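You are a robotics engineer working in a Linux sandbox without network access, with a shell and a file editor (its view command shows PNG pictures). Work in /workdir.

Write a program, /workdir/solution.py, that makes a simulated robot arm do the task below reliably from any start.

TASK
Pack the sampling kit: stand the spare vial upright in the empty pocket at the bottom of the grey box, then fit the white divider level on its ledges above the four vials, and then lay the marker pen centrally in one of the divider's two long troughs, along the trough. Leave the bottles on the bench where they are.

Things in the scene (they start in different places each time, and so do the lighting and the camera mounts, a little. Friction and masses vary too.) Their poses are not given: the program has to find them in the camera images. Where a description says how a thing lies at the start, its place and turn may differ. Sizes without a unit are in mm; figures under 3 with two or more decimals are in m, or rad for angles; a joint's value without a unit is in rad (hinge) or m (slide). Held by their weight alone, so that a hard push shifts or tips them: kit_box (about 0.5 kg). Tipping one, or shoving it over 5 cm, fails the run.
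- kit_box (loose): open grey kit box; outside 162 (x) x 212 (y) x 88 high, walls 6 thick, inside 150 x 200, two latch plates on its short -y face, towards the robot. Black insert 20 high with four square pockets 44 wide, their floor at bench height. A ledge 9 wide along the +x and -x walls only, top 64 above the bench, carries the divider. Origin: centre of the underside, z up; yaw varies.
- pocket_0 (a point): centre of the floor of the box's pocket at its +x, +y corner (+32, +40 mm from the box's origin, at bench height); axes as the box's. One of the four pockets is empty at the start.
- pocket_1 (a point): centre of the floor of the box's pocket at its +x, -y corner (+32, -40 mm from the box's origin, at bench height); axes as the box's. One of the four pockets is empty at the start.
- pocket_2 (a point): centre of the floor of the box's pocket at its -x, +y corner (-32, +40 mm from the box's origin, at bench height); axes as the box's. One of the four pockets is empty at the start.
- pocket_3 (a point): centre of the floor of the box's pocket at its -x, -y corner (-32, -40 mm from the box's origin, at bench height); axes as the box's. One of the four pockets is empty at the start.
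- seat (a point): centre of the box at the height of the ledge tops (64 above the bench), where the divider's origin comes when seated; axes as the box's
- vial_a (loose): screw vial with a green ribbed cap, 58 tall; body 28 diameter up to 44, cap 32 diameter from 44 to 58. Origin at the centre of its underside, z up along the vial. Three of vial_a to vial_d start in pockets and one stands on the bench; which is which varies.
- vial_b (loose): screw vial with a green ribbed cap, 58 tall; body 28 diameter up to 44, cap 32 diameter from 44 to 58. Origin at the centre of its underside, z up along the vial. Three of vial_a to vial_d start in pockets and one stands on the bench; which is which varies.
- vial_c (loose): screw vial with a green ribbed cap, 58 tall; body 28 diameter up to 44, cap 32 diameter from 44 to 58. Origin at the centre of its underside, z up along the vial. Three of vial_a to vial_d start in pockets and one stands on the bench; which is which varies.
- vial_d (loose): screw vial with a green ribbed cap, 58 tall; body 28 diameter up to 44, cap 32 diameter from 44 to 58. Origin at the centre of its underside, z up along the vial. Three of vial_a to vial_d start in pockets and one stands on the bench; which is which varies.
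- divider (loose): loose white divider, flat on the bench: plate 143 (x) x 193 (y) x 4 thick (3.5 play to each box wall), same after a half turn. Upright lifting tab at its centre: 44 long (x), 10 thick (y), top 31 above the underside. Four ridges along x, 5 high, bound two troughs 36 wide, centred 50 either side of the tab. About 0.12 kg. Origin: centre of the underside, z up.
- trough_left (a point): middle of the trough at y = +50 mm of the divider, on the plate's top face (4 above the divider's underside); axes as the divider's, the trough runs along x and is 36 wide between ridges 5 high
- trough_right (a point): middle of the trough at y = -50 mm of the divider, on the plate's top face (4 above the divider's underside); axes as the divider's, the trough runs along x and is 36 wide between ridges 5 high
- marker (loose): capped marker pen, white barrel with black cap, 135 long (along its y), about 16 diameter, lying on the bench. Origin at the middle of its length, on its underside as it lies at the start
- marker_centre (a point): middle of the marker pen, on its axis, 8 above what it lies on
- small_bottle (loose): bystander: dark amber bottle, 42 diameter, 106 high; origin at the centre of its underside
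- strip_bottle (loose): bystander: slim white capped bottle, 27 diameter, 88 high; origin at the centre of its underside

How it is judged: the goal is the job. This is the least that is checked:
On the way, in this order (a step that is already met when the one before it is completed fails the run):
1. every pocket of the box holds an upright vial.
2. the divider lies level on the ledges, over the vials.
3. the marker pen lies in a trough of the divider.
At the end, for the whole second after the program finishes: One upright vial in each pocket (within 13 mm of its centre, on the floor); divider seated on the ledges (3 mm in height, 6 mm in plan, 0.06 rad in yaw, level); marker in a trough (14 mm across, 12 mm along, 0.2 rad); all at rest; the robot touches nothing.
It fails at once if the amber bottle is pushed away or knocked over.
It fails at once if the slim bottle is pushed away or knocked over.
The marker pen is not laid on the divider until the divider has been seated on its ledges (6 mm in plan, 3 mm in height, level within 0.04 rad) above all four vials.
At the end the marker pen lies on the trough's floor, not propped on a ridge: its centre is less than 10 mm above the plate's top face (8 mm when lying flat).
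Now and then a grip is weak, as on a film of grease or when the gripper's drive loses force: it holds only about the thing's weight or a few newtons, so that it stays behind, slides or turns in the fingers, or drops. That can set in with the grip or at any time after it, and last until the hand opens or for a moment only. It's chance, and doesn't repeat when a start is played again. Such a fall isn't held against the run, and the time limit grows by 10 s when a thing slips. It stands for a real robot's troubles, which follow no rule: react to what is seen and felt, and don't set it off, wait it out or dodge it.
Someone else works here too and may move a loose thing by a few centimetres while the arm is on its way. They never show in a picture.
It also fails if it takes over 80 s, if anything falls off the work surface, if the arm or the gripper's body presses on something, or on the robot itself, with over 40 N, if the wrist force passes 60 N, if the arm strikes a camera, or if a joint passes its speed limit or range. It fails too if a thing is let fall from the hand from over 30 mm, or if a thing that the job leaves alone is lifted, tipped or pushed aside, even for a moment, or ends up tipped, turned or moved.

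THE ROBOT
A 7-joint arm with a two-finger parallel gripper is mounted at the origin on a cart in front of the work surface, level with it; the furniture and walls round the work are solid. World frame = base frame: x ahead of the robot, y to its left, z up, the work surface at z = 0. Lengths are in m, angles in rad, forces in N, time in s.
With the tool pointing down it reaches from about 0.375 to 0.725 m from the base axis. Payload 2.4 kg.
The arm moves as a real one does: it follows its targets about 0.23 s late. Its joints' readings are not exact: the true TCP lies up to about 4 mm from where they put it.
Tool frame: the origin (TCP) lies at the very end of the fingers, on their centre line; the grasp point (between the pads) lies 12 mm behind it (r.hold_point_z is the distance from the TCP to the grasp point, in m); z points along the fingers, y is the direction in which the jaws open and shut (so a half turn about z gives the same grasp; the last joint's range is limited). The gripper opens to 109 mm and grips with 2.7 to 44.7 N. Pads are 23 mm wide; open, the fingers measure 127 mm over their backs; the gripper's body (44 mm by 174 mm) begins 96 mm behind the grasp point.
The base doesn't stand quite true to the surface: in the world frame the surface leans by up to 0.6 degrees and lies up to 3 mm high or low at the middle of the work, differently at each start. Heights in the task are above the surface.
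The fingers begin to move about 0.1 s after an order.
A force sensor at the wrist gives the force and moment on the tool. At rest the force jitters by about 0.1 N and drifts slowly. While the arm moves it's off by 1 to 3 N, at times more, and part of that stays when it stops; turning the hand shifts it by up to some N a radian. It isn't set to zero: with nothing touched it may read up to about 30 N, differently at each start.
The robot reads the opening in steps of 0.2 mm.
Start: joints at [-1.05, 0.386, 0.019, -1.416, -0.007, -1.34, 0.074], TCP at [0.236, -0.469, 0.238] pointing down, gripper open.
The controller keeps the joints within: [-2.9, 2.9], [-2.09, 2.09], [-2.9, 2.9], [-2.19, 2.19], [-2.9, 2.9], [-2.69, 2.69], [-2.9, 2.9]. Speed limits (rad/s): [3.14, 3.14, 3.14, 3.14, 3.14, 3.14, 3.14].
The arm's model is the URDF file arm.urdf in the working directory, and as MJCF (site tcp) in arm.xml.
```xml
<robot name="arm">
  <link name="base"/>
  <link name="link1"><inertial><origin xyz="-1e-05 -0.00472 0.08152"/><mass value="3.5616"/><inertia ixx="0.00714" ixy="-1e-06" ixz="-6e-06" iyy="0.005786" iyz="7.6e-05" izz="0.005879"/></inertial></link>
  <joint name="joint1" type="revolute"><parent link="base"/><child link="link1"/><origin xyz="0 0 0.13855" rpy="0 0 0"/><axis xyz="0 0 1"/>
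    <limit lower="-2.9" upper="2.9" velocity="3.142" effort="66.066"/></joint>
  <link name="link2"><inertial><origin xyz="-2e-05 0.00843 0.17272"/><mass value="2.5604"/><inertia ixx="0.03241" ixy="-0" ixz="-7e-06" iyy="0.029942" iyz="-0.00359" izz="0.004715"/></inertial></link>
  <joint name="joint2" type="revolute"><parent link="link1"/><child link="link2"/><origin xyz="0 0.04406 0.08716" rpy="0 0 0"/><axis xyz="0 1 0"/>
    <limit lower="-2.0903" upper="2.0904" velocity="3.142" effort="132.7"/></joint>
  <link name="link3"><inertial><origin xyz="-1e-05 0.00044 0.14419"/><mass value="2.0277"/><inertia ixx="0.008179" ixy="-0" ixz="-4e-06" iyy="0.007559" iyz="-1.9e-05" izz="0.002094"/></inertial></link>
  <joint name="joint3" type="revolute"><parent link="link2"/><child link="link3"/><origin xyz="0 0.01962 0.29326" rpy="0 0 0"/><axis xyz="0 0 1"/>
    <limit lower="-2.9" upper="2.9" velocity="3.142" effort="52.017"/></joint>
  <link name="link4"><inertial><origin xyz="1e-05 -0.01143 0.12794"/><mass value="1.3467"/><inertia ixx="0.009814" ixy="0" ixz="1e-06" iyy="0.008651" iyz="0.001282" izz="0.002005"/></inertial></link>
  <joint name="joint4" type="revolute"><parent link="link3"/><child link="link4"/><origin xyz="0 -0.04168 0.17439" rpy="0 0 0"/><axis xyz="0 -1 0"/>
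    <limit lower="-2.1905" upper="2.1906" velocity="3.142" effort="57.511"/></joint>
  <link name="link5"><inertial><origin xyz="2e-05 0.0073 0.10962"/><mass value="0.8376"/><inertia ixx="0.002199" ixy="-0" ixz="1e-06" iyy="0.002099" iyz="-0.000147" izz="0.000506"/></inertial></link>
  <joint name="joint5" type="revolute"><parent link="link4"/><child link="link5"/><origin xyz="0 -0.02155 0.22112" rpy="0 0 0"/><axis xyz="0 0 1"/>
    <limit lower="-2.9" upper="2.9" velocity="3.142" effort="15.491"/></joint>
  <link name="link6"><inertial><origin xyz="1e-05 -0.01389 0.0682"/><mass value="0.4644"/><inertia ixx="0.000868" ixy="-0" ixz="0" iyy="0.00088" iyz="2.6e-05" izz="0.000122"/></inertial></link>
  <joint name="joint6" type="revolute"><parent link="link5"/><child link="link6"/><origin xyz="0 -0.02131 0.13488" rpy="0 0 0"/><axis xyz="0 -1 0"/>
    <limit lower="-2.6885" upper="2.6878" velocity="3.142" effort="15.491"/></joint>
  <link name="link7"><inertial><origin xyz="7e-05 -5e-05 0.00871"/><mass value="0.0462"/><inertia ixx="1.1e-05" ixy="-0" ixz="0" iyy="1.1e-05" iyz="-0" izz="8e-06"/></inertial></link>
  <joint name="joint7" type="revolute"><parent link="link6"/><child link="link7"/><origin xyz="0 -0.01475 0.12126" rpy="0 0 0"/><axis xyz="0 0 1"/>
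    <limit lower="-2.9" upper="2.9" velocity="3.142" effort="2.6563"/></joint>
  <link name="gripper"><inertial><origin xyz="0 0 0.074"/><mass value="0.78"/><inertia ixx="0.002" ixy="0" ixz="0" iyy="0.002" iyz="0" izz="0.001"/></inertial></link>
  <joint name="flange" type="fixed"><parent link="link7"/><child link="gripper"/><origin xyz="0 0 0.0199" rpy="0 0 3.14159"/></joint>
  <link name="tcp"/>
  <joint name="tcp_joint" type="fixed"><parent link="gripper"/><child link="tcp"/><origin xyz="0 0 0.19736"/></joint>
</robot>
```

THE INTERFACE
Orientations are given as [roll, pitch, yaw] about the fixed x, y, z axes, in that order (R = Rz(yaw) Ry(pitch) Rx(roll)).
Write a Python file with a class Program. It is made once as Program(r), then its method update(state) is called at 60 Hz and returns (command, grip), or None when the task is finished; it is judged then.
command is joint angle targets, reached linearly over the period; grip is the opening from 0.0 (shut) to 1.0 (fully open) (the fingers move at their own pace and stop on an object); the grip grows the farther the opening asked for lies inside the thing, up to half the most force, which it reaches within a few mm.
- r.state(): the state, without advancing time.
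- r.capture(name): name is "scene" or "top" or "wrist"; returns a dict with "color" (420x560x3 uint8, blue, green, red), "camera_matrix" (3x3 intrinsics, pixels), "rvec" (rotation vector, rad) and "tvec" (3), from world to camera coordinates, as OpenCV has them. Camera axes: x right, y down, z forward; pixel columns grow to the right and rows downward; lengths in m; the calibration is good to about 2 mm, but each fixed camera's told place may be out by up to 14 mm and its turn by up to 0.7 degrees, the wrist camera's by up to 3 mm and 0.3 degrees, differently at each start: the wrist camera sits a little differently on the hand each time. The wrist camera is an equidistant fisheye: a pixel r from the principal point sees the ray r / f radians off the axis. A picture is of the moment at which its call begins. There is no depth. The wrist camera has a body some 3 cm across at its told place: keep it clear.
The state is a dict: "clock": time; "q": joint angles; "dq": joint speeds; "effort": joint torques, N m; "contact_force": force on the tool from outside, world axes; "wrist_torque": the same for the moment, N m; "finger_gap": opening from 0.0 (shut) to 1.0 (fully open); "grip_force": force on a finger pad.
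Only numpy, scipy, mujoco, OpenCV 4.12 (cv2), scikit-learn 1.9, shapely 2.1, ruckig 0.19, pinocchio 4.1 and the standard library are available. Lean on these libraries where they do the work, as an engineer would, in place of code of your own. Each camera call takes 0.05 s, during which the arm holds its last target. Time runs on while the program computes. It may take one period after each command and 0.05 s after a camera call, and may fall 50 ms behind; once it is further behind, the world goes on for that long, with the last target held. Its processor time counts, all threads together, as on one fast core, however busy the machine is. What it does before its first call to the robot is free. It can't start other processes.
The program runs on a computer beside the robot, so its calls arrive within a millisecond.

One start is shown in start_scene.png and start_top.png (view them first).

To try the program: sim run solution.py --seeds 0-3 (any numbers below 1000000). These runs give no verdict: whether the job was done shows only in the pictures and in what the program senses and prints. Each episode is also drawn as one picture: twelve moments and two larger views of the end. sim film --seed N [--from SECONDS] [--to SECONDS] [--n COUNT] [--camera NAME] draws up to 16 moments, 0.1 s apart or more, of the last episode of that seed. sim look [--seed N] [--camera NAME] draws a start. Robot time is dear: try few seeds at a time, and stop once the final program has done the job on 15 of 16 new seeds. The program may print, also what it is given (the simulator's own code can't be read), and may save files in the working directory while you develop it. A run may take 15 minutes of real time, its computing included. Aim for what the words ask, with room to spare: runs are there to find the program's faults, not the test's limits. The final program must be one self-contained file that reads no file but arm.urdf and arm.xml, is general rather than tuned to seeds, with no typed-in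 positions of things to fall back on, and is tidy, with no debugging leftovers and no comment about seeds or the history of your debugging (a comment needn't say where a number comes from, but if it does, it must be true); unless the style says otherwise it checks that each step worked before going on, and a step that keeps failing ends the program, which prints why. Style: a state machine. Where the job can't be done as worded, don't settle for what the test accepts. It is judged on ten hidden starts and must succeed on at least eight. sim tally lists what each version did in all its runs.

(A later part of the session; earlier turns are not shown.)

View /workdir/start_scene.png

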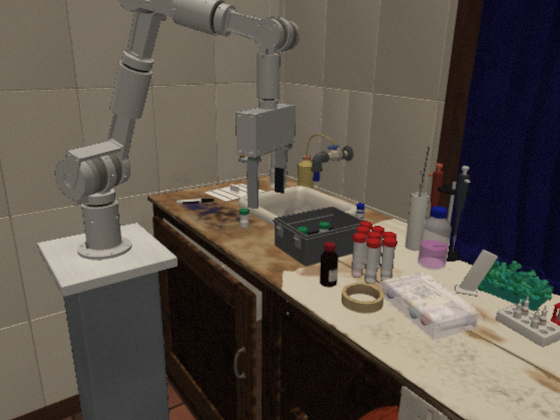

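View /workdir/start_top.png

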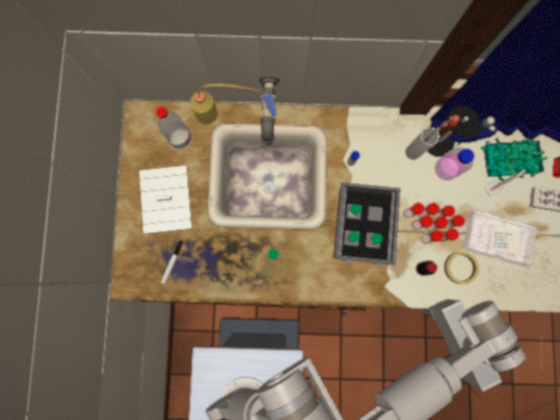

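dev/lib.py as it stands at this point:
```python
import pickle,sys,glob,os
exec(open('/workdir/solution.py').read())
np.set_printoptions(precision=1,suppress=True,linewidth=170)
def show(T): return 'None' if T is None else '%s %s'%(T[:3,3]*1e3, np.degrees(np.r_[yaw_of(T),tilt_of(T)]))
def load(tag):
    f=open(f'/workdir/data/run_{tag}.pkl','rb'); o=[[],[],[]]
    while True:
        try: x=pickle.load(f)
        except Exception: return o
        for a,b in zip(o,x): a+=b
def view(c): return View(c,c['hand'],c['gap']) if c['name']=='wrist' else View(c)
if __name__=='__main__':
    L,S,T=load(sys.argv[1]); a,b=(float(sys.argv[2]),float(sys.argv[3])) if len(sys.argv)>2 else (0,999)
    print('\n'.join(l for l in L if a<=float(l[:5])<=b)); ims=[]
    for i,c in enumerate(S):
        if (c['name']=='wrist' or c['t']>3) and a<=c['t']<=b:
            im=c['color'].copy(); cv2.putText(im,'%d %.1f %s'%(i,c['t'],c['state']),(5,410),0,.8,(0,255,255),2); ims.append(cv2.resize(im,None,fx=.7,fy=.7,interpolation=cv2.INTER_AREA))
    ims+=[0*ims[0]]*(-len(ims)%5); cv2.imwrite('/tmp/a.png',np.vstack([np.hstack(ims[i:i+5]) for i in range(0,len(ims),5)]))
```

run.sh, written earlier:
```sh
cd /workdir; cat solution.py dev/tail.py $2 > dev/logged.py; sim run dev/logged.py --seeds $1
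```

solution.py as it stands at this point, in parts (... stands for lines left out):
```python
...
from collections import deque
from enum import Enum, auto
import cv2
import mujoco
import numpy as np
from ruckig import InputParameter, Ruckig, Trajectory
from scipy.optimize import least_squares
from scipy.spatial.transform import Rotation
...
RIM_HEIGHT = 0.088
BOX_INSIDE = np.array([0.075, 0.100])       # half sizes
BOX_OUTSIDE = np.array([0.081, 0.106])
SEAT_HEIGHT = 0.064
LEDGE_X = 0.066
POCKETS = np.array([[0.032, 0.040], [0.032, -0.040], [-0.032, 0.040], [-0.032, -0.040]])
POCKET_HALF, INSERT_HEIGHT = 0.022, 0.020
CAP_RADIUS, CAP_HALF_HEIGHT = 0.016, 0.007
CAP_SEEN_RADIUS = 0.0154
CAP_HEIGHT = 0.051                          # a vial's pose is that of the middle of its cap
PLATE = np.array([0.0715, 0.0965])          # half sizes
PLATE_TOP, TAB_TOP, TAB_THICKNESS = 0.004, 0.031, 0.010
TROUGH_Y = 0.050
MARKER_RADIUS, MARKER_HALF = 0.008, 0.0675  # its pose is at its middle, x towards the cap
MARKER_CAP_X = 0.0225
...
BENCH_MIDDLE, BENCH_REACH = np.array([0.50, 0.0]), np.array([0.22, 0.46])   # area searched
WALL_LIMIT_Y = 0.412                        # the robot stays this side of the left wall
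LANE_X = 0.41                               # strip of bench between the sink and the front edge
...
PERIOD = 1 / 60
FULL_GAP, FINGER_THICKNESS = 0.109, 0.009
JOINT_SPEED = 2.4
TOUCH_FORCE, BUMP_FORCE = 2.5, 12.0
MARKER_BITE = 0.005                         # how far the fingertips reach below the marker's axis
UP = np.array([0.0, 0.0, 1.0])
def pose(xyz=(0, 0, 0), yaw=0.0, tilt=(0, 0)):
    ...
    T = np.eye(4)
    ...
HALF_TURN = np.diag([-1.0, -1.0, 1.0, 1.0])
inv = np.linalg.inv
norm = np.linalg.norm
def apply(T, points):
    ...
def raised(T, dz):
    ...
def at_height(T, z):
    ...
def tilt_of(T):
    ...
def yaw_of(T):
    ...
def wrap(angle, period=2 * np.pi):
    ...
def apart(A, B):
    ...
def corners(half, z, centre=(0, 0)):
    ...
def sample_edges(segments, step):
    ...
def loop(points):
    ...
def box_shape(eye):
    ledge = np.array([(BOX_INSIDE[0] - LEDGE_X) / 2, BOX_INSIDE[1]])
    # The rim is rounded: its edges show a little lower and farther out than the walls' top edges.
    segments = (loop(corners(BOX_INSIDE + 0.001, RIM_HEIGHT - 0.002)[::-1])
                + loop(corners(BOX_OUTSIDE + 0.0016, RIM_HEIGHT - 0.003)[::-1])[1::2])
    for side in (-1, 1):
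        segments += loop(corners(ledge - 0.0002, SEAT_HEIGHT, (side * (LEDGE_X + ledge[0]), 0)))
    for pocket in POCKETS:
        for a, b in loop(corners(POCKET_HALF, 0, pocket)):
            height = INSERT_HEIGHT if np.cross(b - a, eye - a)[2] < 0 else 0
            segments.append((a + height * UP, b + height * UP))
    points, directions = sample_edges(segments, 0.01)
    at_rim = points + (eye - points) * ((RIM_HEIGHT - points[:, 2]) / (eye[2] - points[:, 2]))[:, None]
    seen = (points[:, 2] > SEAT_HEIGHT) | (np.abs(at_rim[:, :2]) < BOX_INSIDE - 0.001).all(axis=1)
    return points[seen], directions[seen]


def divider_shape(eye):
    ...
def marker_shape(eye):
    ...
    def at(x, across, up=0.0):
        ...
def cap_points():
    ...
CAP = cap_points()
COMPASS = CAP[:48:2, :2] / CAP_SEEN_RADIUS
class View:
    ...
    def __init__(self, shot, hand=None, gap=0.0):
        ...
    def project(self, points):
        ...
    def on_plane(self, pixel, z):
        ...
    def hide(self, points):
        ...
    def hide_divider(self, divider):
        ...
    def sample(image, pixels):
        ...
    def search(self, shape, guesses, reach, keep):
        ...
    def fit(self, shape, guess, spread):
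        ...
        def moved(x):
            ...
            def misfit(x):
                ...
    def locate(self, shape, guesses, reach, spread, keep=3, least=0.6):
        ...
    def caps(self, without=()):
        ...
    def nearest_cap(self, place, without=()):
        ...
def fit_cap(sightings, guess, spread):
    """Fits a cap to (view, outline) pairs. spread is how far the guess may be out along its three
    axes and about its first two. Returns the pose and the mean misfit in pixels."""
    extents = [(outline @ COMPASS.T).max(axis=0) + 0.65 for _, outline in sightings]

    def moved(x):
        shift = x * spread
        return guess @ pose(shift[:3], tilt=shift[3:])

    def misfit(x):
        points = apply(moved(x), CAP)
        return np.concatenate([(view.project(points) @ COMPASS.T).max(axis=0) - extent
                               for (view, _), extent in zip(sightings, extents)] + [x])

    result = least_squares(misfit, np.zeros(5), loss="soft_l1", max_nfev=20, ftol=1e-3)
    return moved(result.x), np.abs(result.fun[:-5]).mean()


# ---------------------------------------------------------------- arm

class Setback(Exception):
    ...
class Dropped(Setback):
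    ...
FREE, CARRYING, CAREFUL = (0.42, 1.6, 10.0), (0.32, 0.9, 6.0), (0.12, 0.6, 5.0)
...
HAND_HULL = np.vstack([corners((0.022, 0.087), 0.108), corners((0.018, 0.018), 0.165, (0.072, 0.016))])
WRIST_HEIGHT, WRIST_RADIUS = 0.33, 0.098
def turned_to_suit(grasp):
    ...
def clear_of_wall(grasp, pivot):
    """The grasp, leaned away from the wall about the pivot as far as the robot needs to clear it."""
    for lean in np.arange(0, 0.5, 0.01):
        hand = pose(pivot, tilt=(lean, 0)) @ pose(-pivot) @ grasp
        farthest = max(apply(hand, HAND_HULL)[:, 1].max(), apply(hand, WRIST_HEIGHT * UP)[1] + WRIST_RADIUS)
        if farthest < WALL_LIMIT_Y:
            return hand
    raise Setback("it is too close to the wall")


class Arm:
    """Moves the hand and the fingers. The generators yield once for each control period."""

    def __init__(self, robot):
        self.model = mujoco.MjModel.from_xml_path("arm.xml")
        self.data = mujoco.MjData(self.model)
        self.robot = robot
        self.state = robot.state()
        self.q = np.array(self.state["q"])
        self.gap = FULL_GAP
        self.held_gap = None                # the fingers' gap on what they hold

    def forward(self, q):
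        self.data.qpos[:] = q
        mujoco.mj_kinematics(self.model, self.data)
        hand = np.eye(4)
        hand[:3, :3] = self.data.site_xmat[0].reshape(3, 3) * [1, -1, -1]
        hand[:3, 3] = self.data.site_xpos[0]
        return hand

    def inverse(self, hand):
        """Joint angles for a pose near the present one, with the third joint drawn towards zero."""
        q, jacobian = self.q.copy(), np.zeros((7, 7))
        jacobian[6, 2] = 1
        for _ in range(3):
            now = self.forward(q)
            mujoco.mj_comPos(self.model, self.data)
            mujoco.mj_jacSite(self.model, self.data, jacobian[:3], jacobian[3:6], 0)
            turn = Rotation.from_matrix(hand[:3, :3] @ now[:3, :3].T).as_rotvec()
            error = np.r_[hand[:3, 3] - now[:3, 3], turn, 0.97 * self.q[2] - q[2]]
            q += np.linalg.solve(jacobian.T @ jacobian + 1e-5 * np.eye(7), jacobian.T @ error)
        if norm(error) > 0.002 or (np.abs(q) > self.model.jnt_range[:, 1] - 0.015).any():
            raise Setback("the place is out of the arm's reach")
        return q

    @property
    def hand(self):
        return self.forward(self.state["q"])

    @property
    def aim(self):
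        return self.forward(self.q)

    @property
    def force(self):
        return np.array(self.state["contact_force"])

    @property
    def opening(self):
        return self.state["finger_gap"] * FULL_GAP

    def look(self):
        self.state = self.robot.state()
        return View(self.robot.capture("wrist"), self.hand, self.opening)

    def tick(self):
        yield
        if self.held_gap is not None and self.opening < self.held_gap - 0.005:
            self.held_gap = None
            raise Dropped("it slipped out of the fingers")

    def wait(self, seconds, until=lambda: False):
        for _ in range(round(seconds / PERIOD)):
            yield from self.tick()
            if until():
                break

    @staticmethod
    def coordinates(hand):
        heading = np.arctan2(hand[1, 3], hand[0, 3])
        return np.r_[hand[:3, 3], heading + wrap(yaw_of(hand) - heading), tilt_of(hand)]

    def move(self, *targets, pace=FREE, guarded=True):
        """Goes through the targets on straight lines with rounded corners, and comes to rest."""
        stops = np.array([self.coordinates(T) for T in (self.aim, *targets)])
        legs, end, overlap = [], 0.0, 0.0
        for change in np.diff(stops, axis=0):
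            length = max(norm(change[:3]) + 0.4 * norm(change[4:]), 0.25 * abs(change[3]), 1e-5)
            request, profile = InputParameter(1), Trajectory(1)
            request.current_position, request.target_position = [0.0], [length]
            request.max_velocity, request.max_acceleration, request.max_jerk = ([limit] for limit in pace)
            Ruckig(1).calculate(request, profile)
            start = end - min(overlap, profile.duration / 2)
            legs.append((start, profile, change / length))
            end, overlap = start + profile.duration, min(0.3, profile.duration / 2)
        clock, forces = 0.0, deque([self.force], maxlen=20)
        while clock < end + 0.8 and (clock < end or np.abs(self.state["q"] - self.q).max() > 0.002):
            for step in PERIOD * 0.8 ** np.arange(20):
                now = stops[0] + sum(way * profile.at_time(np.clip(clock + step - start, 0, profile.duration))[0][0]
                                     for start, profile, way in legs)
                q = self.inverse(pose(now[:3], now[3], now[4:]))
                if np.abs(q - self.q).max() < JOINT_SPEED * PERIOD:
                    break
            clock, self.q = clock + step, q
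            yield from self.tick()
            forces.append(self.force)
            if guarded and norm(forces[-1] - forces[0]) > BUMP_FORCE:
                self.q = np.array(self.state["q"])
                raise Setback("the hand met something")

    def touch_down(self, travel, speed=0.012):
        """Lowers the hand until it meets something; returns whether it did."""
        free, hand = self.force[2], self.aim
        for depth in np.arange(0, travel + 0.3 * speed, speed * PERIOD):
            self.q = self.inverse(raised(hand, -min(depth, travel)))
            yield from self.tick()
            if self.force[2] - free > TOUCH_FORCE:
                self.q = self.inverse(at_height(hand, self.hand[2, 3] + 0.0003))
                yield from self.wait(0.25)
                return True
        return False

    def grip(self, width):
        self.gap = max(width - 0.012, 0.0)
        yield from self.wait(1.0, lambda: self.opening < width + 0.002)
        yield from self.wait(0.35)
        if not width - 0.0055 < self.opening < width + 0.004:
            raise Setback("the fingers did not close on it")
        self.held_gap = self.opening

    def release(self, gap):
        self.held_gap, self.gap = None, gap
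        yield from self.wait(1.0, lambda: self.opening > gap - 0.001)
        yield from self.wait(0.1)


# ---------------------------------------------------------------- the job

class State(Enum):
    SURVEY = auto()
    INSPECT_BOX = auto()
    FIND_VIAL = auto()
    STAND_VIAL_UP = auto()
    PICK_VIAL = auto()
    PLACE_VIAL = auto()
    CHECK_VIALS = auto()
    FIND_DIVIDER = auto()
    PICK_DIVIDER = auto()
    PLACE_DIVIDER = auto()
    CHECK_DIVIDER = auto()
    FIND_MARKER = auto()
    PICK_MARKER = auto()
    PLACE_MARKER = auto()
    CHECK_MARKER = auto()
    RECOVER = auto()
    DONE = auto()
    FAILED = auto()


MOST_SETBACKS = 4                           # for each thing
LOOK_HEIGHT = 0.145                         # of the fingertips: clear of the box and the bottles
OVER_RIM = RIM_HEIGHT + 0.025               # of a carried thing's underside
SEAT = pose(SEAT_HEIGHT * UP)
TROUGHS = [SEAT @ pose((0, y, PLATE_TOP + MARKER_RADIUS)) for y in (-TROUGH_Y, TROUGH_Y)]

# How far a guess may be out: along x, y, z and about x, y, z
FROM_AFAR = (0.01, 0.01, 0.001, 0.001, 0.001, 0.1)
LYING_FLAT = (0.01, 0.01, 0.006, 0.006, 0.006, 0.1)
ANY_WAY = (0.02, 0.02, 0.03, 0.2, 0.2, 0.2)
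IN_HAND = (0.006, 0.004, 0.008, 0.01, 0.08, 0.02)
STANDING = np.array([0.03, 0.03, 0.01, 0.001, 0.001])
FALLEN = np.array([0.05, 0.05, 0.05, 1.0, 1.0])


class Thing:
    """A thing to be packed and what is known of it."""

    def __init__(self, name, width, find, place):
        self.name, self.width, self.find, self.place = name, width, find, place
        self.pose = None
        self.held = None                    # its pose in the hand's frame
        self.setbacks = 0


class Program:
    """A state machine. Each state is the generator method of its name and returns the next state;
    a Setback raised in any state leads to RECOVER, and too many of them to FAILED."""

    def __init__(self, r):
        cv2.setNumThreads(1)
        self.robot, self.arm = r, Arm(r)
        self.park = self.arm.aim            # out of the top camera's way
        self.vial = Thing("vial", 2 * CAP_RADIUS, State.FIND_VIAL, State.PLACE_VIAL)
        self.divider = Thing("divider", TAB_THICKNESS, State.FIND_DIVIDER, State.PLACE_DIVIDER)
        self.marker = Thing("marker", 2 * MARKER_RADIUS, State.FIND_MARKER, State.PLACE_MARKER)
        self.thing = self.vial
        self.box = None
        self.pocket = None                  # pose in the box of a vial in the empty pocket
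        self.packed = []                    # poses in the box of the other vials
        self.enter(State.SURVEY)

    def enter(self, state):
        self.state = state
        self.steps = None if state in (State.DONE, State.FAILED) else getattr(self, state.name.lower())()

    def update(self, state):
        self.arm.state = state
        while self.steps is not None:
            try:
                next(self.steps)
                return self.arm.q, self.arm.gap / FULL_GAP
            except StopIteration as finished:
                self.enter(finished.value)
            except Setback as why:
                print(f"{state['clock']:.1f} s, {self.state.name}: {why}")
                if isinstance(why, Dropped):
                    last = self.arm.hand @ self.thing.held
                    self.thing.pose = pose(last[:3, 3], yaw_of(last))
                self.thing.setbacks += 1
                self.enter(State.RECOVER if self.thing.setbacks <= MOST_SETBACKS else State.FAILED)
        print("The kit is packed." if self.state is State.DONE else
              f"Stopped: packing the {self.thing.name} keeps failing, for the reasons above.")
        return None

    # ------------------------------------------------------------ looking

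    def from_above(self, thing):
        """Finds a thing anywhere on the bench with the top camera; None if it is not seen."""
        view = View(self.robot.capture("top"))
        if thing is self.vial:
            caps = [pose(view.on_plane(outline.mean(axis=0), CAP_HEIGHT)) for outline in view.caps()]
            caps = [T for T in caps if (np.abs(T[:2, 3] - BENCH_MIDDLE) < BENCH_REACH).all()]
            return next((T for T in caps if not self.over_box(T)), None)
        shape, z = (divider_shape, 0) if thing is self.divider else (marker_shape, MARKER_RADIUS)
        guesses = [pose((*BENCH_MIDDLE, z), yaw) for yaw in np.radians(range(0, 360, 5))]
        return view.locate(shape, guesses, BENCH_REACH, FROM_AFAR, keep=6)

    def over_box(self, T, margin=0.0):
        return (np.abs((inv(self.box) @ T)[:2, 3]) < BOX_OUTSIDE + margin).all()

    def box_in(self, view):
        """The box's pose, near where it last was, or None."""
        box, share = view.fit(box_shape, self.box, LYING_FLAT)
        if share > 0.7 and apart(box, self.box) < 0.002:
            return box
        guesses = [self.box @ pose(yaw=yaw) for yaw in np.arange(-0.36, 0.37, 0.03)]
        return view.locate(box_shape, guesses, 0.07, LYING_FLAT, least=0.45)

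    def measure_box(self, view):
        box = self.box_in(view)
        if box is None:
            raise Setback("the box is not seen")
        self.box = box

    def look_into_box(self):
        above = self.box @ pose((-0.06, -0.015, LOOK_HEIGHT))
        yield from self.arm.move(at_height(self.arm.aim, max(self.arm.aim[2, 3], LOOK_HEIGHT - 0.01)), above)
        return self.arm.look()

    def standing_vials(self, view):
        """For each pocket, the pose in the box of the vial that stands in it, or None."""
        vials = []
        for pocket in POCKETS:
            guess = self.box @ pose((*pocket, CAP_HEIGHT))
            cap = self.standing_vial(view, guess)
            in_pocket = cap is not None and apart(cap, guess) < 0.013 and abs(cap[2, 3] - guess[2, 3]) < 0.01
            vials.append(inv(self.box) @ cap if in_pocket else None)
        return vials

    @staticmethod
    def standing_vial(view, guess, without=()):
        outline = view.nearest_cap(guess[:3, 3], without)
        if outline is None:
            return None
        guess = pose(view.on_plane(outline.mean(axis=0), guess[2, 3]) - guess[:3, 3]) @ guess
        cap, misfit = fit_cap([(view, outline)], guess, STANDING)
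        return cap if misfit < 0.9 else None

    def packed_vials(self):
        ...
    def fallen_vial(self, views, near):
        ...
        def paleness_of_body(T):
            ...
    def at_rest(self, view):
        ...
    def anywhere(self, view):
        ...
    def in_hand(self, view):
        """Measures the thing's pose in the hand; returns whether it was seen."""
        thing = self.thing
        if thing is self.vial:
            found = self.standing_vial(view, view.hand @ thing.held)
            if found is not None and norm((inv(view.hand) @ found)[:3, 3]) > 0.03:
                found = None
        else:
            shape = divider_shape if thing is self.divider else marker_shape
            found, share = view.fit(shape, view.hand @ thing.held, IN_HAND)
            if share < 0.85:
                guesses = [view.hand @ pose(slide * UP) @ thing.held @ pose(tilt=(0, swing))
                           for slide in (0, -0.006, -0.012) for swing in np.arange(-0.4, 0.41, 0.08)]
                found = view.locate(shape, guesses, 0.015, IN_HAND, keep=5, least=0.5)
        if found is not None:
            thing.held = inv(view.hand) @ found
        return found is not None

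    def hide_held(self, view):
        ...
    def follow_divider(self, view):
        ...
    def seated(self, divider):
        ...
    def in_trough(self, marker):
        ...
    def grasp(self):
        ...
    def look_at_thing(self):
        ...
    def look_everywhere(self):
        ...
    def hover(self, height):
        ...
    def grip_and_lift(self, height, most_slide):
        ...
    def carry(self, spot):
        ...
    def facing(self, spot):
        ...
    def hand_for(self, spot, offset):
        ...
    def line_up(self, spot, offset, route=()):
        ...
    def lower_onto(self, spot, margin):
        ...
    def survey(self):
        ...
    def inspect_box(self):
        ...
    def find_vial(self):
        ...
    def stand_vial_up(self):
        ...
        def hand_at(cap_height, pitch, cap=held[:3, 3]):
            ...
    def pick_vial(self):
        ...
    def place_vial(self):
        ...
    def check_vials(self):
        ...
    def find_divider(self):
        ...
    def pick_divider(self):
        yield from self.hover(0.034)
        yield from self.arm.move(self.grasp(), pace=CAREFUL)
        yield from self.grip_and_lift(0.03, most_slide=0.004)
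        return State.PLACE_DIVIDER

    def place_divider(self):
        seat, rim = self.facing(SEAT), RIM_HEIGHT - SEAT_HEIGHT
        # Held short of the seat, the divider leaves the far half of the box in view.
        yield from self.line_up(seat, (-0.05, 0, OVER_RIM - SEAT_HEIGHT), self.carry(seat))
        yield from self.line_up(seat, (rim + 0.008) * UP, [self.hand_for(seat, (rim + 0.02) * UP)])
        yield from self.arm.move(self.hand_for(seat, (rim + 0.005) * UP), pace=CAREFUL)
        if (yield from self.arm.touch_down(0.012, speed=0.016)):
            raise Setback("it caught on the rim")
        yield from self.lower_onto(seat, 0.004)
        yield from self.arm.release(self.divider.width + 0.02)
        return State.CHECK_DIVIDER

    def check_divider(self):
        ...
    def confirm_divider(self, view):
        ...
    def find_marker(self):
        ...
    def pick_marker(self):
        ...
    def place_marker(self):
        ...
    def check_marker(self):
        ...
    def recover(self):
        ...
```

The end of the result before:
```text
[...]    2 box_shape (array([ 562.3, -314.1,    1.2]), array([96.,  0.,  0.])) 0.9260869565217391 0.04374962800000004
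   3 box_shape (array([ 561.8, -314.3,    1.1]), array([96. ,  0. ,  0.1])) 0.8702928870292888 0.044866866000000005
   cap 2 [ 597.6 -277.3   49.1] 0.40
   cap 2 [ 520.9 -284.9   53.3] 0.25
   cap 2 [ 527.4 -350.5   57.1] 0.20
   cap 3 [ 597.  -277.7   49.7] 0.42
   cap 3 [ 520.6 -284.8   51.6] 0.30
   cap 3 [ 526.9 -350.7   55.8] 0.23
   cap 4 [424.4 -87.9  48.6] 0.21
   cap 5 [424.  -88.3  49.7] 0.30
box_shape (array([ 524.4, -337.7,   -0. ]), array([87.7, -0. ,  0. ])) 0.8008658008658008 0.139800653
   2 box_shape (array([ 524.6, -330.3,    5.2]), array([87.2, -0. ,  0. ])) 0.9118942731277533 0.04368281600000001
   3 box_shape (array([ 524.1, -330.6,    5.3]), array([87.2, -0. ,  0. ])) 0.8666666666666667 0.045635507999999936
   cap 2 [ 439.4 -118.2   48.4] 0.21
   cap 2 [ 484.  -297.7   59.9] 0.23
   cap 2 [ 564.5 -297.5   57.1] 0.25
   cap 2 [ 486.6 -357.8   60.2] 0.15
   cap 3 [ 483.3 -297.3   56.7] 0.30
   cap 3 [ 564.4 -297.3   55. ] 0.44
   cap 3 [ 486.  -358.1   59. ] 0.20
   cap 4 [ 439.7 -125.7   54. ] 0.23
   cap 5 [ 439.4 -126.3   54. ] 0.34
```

```bash
cd /workdir; sed -i 's/BOX_OUTSIDE + 0.0016/BOX_OUTSIDE + 0.001/' solution.py; bash dev/run.sh 0; python3 dev/lib.py 4.229
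```

View /tmp/a.png

```text
seed 0: ran (43.47 s, 0.25 s of it while the program computed)
  peaks (forces smoothed over 0.04 s; joint_speed as a share of its limit): {'wrist_N': 3.94, 'joint_speed': 0.47}
  printed:
    tag 4.229
    26.6 s, PLACE_DIVIDER: the box is not seen
    30.8 s, PLACE_DIVIDER: the box is not seen
    34.9 s, PLACE_DIVIDER: the box is not seen
    38.5 s, PLACE_DIVIDER: the box is not seen
    42.1 s, PLACE_DIVIDER: the box is not seen
    Stopped: packing the divider keeps failing, for the reasons above.
seed 0 drawn, picture: /workdir/pics/film_5_0.png
1 run
  0.0 == SURVEY gap 108.9 force 0.0
  0.0 shot 0 top [ 238.5 -466.9  237.2] [-63.2   0.2  -0.1]
  0.0 shot 1 top [ 238.4 -466.9  237.3] [-63.2   0.2  -0.1]
  0.0 shot 2 top [ 238.5 -466.9  237.3] [-63.2   0.2  -0.1]
  0.0 shot 3 top [ 238.5 -466.9  237.3] [-63.2   0.2  -0.1]
  0.0 == INSPECT_BOX gap 108.9 force 0.0
  2.2 shot 4 wrist [ 534.9 -275.5  145.5] [-101.8    0.    -0. ]
  2.2    box [ 532.5 -331.4    3.2] [-100.9   -0.    -0.1]
  2.2    RES vials None [ 2.3 -2.5  2.2] [ 2.8 -0.1  2.9] [-2.5 -2.2  1.2]
  2.2 == FIND_VIAL gap 108.9 force 0.0
  3.7 shot 5 wrist [444.4 -45.9 144.9] [-101.    -0.     0.1]
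  3.7 == PICK_VIAL gap 58.0 force 0.0
  4.8 shot 6 wrist [436.5 -42.1  73.7] [-101.    -0.    -0.1]
  4.8    rest [435.8 -41.9  52.4] [-100.9    0.     0. ]
  6.4 shot 7 wrist [436.  -41.8  36.5] [-101.    0.   -0.]
  6.4    held True [-0.1 -2.1 15.6] [-0. -0. -0.]
  7.2 shot 8 wrist [435.7 -41.8  50.7] [-101.    0.    0.]
  7.2    held True [-0.1 -2.1 15.6] [-0. -0. -0.]
  7.2 == PLACE_VIAL gap 29.7 force 22.2
  9.8 shot 9 wrist [ 567.4 -370.7  152.4] [-100.9   -0.1   -0.1]
  9.8    held False [-0.1 -2.1 15.6] [-0. -0. -0.]
  9.8    box [ 532.6 -331.7    3.4] [-101.    -0.    -0.1]
 11.0 shot 10 wrist [ 567.8 -371.2   74.9] [-101.    -0.    -0.1]
 11.0    held True [ 0.  -2.1 15.7] [-0. -0. -0.]
 11.0    box [ 531.8 -331.7    3.3] [-100.9   -0.    -0.1]
 13.2 touch True after 9.5 of 12.0, peak 4.7
 13.6 == CHECK_VIALS gap 43.9 force 0.0
 15.1 shot 11 wrist [ 527.9 -270.8  148. ] [-100.9   -0.    -0.1]
 15.1    box [ 532.5 -331.5    3.3] [-100.9   -0.    -0.2]
 15.1    RES vials [1.4 0.7 2.9] [ 2.2 -2.3  2.6] [2.7 0.  2.1] [-2.3 -2.   2.1]
 15.1 == FIND_DIVIDER gap 43.9 force 0.0
 17.2 shot 12 wrist [603.7 239.8 145.4] [-86.9   0.   -0. ]
 17.2    rest [590.8 243.8   4.2] [-86.6   0.    0. ]
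 17.2    RES seat [-575.9  -51.4  -62.9] [14.3 -0.2  0. ]
 17.2 == PICK_DIVIDER gap 35.9 force 0.0
 18.4 shot 13 wrist [591.2 243.7  51.2] [-86.6   0.   -0. ]
 18.4    rest [590.6 243.1   5.1] [-86.6   0.1  -0. ]
 19.9 shot 14 wrist [590.7 243.3  17.3] [-86.6   0.1  -0. ]
 19.9    held True [  0.4  -1.5 -12.2] [ 0.1 -0.   0.4]
 20.9 shot 15 wrist [590.4 242.8  46. ] [-86.7   0.1   0. ]
 20.9    held True [  0.2  -1.5 -14.8] [ 0.1 -0.   0.9]
 20.9 == PLACE_DIVIDER gap 10.0 force 22.4
 25.0 shot 16 wrist [ 542.8 -281.8  131.6] [-101.    -1.    -0.1]
 25.0    held True [  0.3  -1.8 -15.2] [ 0.  -0.   1.1]
 25.0    box [ 532.6 -331.3    3.9] [-101.    -0.1   -0.2]
 26.6 shot 17 wrist [ 534.8 -329.7  115.2] [-100.8   -1.1   -0. ]
 26.6    held True [  0.2  -1.4 -14.6] [ 0. -0.  1.]
 26.6 == RECOVER gap 10.0 force 22.4
 27.6 == PLACE_DIVIDER gap 10.0 force 22.3
 28.7 shot 18 wrist [ 543.8 -281.2  131.5] [-100.8   -1.    -0. ]
 28.7    held True [  0.3  -1.8 -15.2] [ 0.  -0.   1.1]
 28.7    box [ 532.6 -331.4    3.2] [-101.    -0.1   -0.2]
 29.9 shot 19 wrist [ 534.5 -330.4  115.2] [-100.9   -1.2    0. ]
 29.9    held True [  0.2  -1.5 -14.7] [ 0.1 -0.   0.9]
 29.9    box [ 532.4 -342.2    2.5] [-101.    -0.1   -0.2]
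 30.8 shot 20 wrist [ 532.8 -342.7  113.1] [-101.2   -1.    -0. ]
 30.8    held True [  0.2  -1.5 -14.7] [ 0.  -0.   0.9]
 30.8 == RECOVER gap 10.0 force 22.3
 31.8 == PLACE_DIVIDER gap 10.0 force 22.4
 32.9 shot 21 wrist [ 543.5 -292.2  130.2] [-100.8   -1.    -0.1]
 32.9    held True [  0.2  -1.7 -15.2] [-0.  -0.   1.2]
 32.9    box [ 532.5 -331.5    2.9] [-101.    -0.1   -0.2]
 33.6 shot 22 wrist [ 544.  -281.2  131.1] [-100.8   -1.3    0. ]
 33.6    held True [  0.3  -1.7 -15.2] [ 0.  -0.   1.2]
 33.6    box [ 532.6 -331.3    3.5] [-101.    -0.1   -0.2]
 34.9 shot 23 wrist [ 534.5 -330.1  115.4] [-100.9   -1.4    0. ]
 34.9    held True [  0.2  -1.4 -14.7] [ 0.  -0.   0.9]
 34.9 == RECOVER gap 10.0 force 22.3
 36.0 == PLACE_DIVIDER gap 10.0 force 22.3
 37.0 shot 24 wrist [ 543.9 -281.3  131.2] [-100.9   -1.    -0.1]
 37.0    held True [  0.3  -1.7 -15.2] [ 0.  -0.   1.2]
 37.0    box [ 532.6 -331.4    3.5] [-101.    -0.2   -0.2]
 38.5 shot 25 wrist [ 534.7 -329.6  114.8] [-100.9   -1.3   -0. ]
 38.5    held True [  0.2  -1.4 -14.7] [ 0.  -0.   0.9]
 38.5 == RECOVER gap 10.0 force 22.3
 39.6 == PLACE_DIVIDER gap 10.0 force 22.4
 40.6 shot 26 wrist [ 544.  -281.1  131.2] [-100.9   -1.    -0.1]
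 40.6    held True [  0.3  -1.7 -15.3] [ 0. -0.  1.]
 40.6    box [ 532.6 -331.4    3.4] [-101.    -0.1   -0.2]
 42.1 shot 27 wrist [ 534.6 -329.8  114.8] [-100.9   -1.1   -0.1]
 42.1    held True [  0.2  -1.4 -14.7] [ 0.1 -0.   0.9]
 42.1 == FAILED gap 10.0 force 22.3
```

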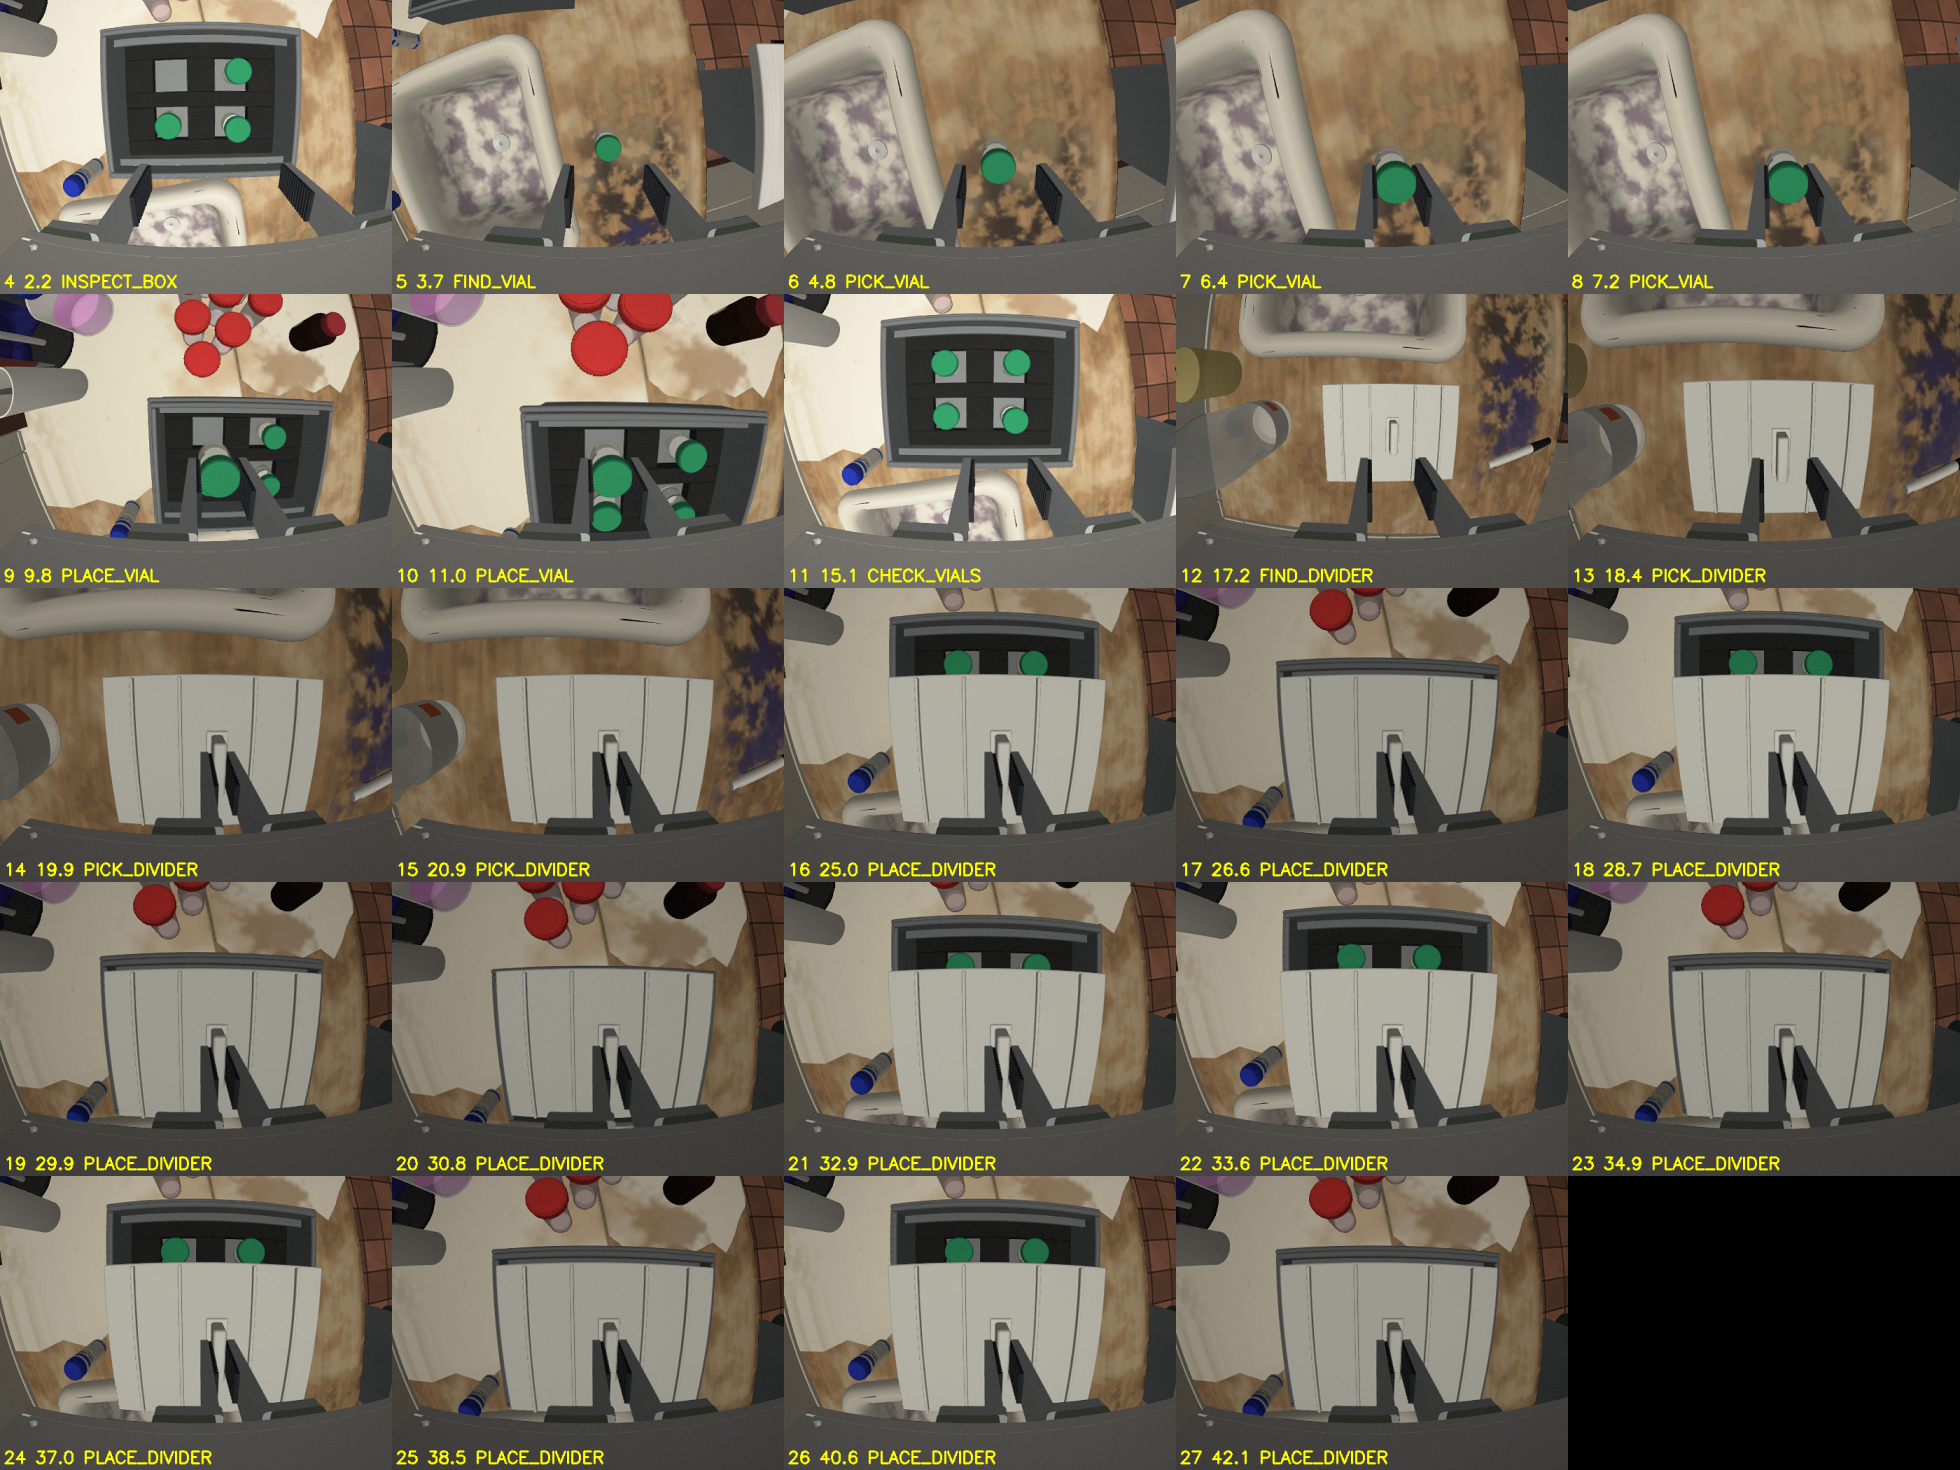

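```bash
cd /workdir; python3 - <<'E'
s=open('solution.py').read()
def rep(a,b):
    global s
    assert a in s,a
    s=s.replace(a,b)
rep('''        yield from self.line_up(seat, (rim + 0.008) * UP, [self.hand_for(seat, (rim + 0.02) * UP)])
        yield from self.arm.move(self.hand_for(seat, (rim + 0.005) * UP), pace=CAREFUL)
''','''        yield from self.arm.move(*(self.hand_for(seat, (rim + gap) * UP) for gap in (0.018, 0.005)), pace=CAREFUL)
''')
rep("grip_and_lift(0.03, most_slide=0.004)","grip_and_lift(0.03, most_slide=0.007)")
rep("def standing_vial(view, guess, without=()):","def standing_vial(view, guess, without=(), most_misfit=0.9):")
rep("return cap if misfit < 0.9 else None","return cap if misfit < most_misfit else None")
rep("found = self.standing_vial(view, view.hand @ thing.held)\n","found = self.standing_vial(view, view.hand @ thing.held, most_misfit=8)  # caps may overlap\n")
rep('loss="soft_l1", max_nfev=20','loss="cauchy", max_nfev=30')
open('solution.py','w').write(s)
E
python3 - <<'E'
import sys; sys.path.insert(0,'/workdir/dev')
from lib import *
L,S,T=load('4.229')
for i in (7,8,9,10):
    v=view(S[i]); c=Program.standing_vial(v,v.hand@S[i]['held'],most_misfit=8); print(None if c is None else show(inv(v.hand)@c))
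for t in T:
    if 19.2<t[0]<21 and round(t[0]*60)%4==0: print('%.2f'%t[0],t[1],'%.1f %.1f'%t[2:4],t[4])
E
bash dev/run.sh 0; python3 dev/lib.py 4.229 19 99
```

View /tmp/a.png

```text
[-0.2 -2.1 15.4] [-0. -0. -0.]
[-0.2 -2.1 15.4] [-0. -0. -0.]
[ 0.3 -1.7 16.9] [-0. -0. -0.]
[-0.1 -2.1 15.5] [-0. -0. -0.]
19.27 [ 0.4 -0.  -0.1] 35.9 0.0 [590.4 243.7  18.2]
19.33 [ 0.3 -0.1 -0.4] 35.9 0.0 [590.4 243.8  17.7]
19.40 [ 0.3 -0.3 -0.1] 34.4 0.0 [590.4 243.7  17.5]
19.47 [ 0.3 -0.1  0. ] 26.9 0.0 [590.5 243.6  17.4]
19.53 [ 0.5 -0.1 -0.1] 17.8 0.0 [590.5 243.4  17.3]
19.60 [ 0.9  0.1 -0.2] 10.0 22.4 [590.7 243.3  17.3]
19.67 [0.3 0.3 0.5] 10.0 22.4 [590.7 243.3  17.3]
19.73 [0.5 0.2 1.2] 10.0 22.4 [590.7 243.3  17.3]
19.80 [0.4 0.6 1.1] 10.0 22.4 [590.7 243.3  17.3]
19.87 [0.4 0.1 1.2] 10.0 22.4 [590.7 243.3  17.3]
19.93 [0.3 0.7 0.8] 10.0 22.4 [590.7 243.3  17.3]
20.00 [0.3 0.5 1.1] 10.0 22.4 [590.7 243.3  17.3]
20.07 [0.4 0.4 1.1] 10.0 22.4 [590.7 243.3  17.3]
20.13 [0.2 0.6 1.2] 10.0 22.4 [590.7 243.3  17.3]
20.20 [1.1 0.4 0.9] 10.0 22.4 [590.6 243.2  17.3]
20.27 [1.2 0.1 0.1] 10.0 22.4 [590.  242.7  17.3]
20.33 [ 1.   0.1 -1.4] 10.0 22.4 [588.6 241.9  17.9]
20.40 [ 0.3 -0.2 -2.1] 10.0 22.3 [586.9 241.1  21.2]
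20.47 [ 0.3 -0.5 -1.8] 10.0 22.3 [587.3 241.2  27. ]
20.53 [ 0.6 -0.3 -1.3] 10.0 22.3 [589.5 242.3  33.5]
20.60 [ 0.9 -0.2 -1.2] 10.0 22.3 [590.3 242.7  38.9]
20.67 [ 0.8 -0.1 -1.2] 10.0 12.3 [590.5 242.7  42.4]
20.73 [ 0.4  0.1 -1.4] 10.0 22.4 [590.5 242.8  44.4]
20.80 [ 0.6 -0.2 -1.4] 10.0 22.4 [590.4 242.8  45.5]
20.93 [ 0.6 -0.2 -1.8] 10.0 22.3 [590.5 242.8  46.5]
seed 0: ran (51.97 s, 0.57 s of it while the program computed)
  peaks (forces smoothed over 0.04 s; joint_speed as a share of its limit): {'wrist_N': 11.23, 'joint_speed': 0.47}
  printed:
    tag 4.229
    47.6 s, CHECK_MARKER: the marker does not lie centrally in a trough
    The kit is packed.
seed 0 drawn, picture: /workdir/pics/film_6_0.png
1 run
 19.9 shot 14 wrist [590.8 243.2  17.3] [-86.6   0.1  -0.1]
 19.9    held True [  0.3  -1.5 -12.3] [ 0.  -0.   0.5]
 20.8 shot 15 wrist [590.3 242.7  45.8] [-86.6   0.1   0. ]
 20.8    held True [  0.1  -1.4 -17.5] [0.1 0.  0.7]
 20.8 == PLACE_DIVIDER gap 10.0 force 22.3
 25.0 shot 16 wrist [ 542.8 -282.   134.4] [-101.1   -0.7   -0.1]
 25.0    held True [  0.1  -1.  -18.2] [0.3 0.1 1.1]
 25.0    box [ 532.6 -331.3    3.3] [-101.    -0.    -0.2]
 27.4 touch False after 12.0 of 12.0, peak 0.3
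 29.1 touch True after 5.5 of 8.0, peak 7.7
 29.5 == CHECK_DIVIDER gap 29.9 force 0.0
 30.8 shot 17 wrist [ 529.4 -269.2  147.9] [-100.9   -0.    -0.2]
 30.8    div [ 532.3 -331.    66.1] [-101.    -0.    -0.2]
 30.8    box [ 532.6 -331.4    3.5] [-100.9   -0.    -0.2]
 30.8    RES seat [-0.4 -0.  -1.4] [-0.1 -0.   0.2]
 30.8 == FIND_MARKER gap 30.1 force 0.0
 32.9 shot 18 wrist [383.3 259.  145.3] [19.9  0.  -0. ]
 32.9    rest [369.3 255.4   9.5] [-160.3   -0.     0. ]
 32.9    RES trough [-544.7 -271.8  -55.7] [-59.3  -0.2  -0. ]
 32.9 == PICK_MARKER gap 42.0 force 0.0
 34.1 shot 19 wrist [369.7 255.7  35.3] [19.7  0.  -0. ]
 34.1    rest [370.7 254.6  12. ] [-160.4   -0.     0. ]
 36.0 touch True after 5.6 of 16.0, peak 12.0
 37.1 shot 20 wrist [370.6 254.6   8.4] [19.6 -0.   0. ]
 37.1    held True [ 0.1 -1.9  3.7] [-179.8    0.     0.5]
 38.0 shot 21 wrist [370.7 254.6  27.8] [19.6 -0.   0. ]
 38.0    held True [ 0.1 -1.9  3.6] [-179.7    0.     0.5]
 38.0 == PLACE_MARKER gap 15.0 force 22.3
 42.5 shot 22 wrist [ 484.5 -321.4  123.7] [-101.3   -0.6   -0.1]
 42.5    held True [-0.5 -2.7  2.9] [179.9   0.   -1.1]
 42.5    div [ 532.7 -331.    66.8] [-101.    -0.    -0.2]
 44.9 touch True after 10.0 of 16.0, peak 8.1
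 46.1 == CHECK_MARKER gap 29.9 force 0.0
 47.6 shot 23 wrist [ 528.5 -269.9  150.3] [-101.     0.    -0.3]
 47.6    rest None
 47.6    div [ 533.6 -331.1   65.9] [-100.9    0.    -0.2]
 47.6    box [ 532.7 -331.4    3.5] [-101.     0.    -0.3]
 47.6    RES seat [-0.4  1.1 -1.6] [0.1 0.2 0.4]
 47.6 == RECOVER gap 30.1 force 0.0
 48.1 == FIND_MARKER gap 30.1 force 0.0
 49.3 shot 24 wrist [ 484.2 -320.6  145. ] [-100.9    0.    -0. ]
 49.3    anywhere [ 484.  -325.5   84.5] [78.2 -1.   0.5]
 49.3    RES trough [  3.9 -49.8  18.8] [179.1  -0.5  -1.1]
 49.3 == CHECK_MARKER gap 42.0 force 0.0
 50.6 shot 25 wrist [ 528.6 -269.4  148.4] [-100.9    0.1   -0.3]
 50.6    rest [ 483.8 -322.8   78. ] [78.7 -1.   0.5]
 50.6    div [ 533.6 -331.2   66. ] [-100.8    0.    -0.3]
 50.6    box [ 532.6 -331.3    3.6] [-100.9    0.    -0.3]
 50.6    RES seat [-0.3  1.1 -1.6] [0.  0.4 0.3]
 50.6    RES trough [  1.1 -50.4  12.2] [179.5  -0.5  -1.1]
 50.6 == DONE gap 42.0 force 0.0
```

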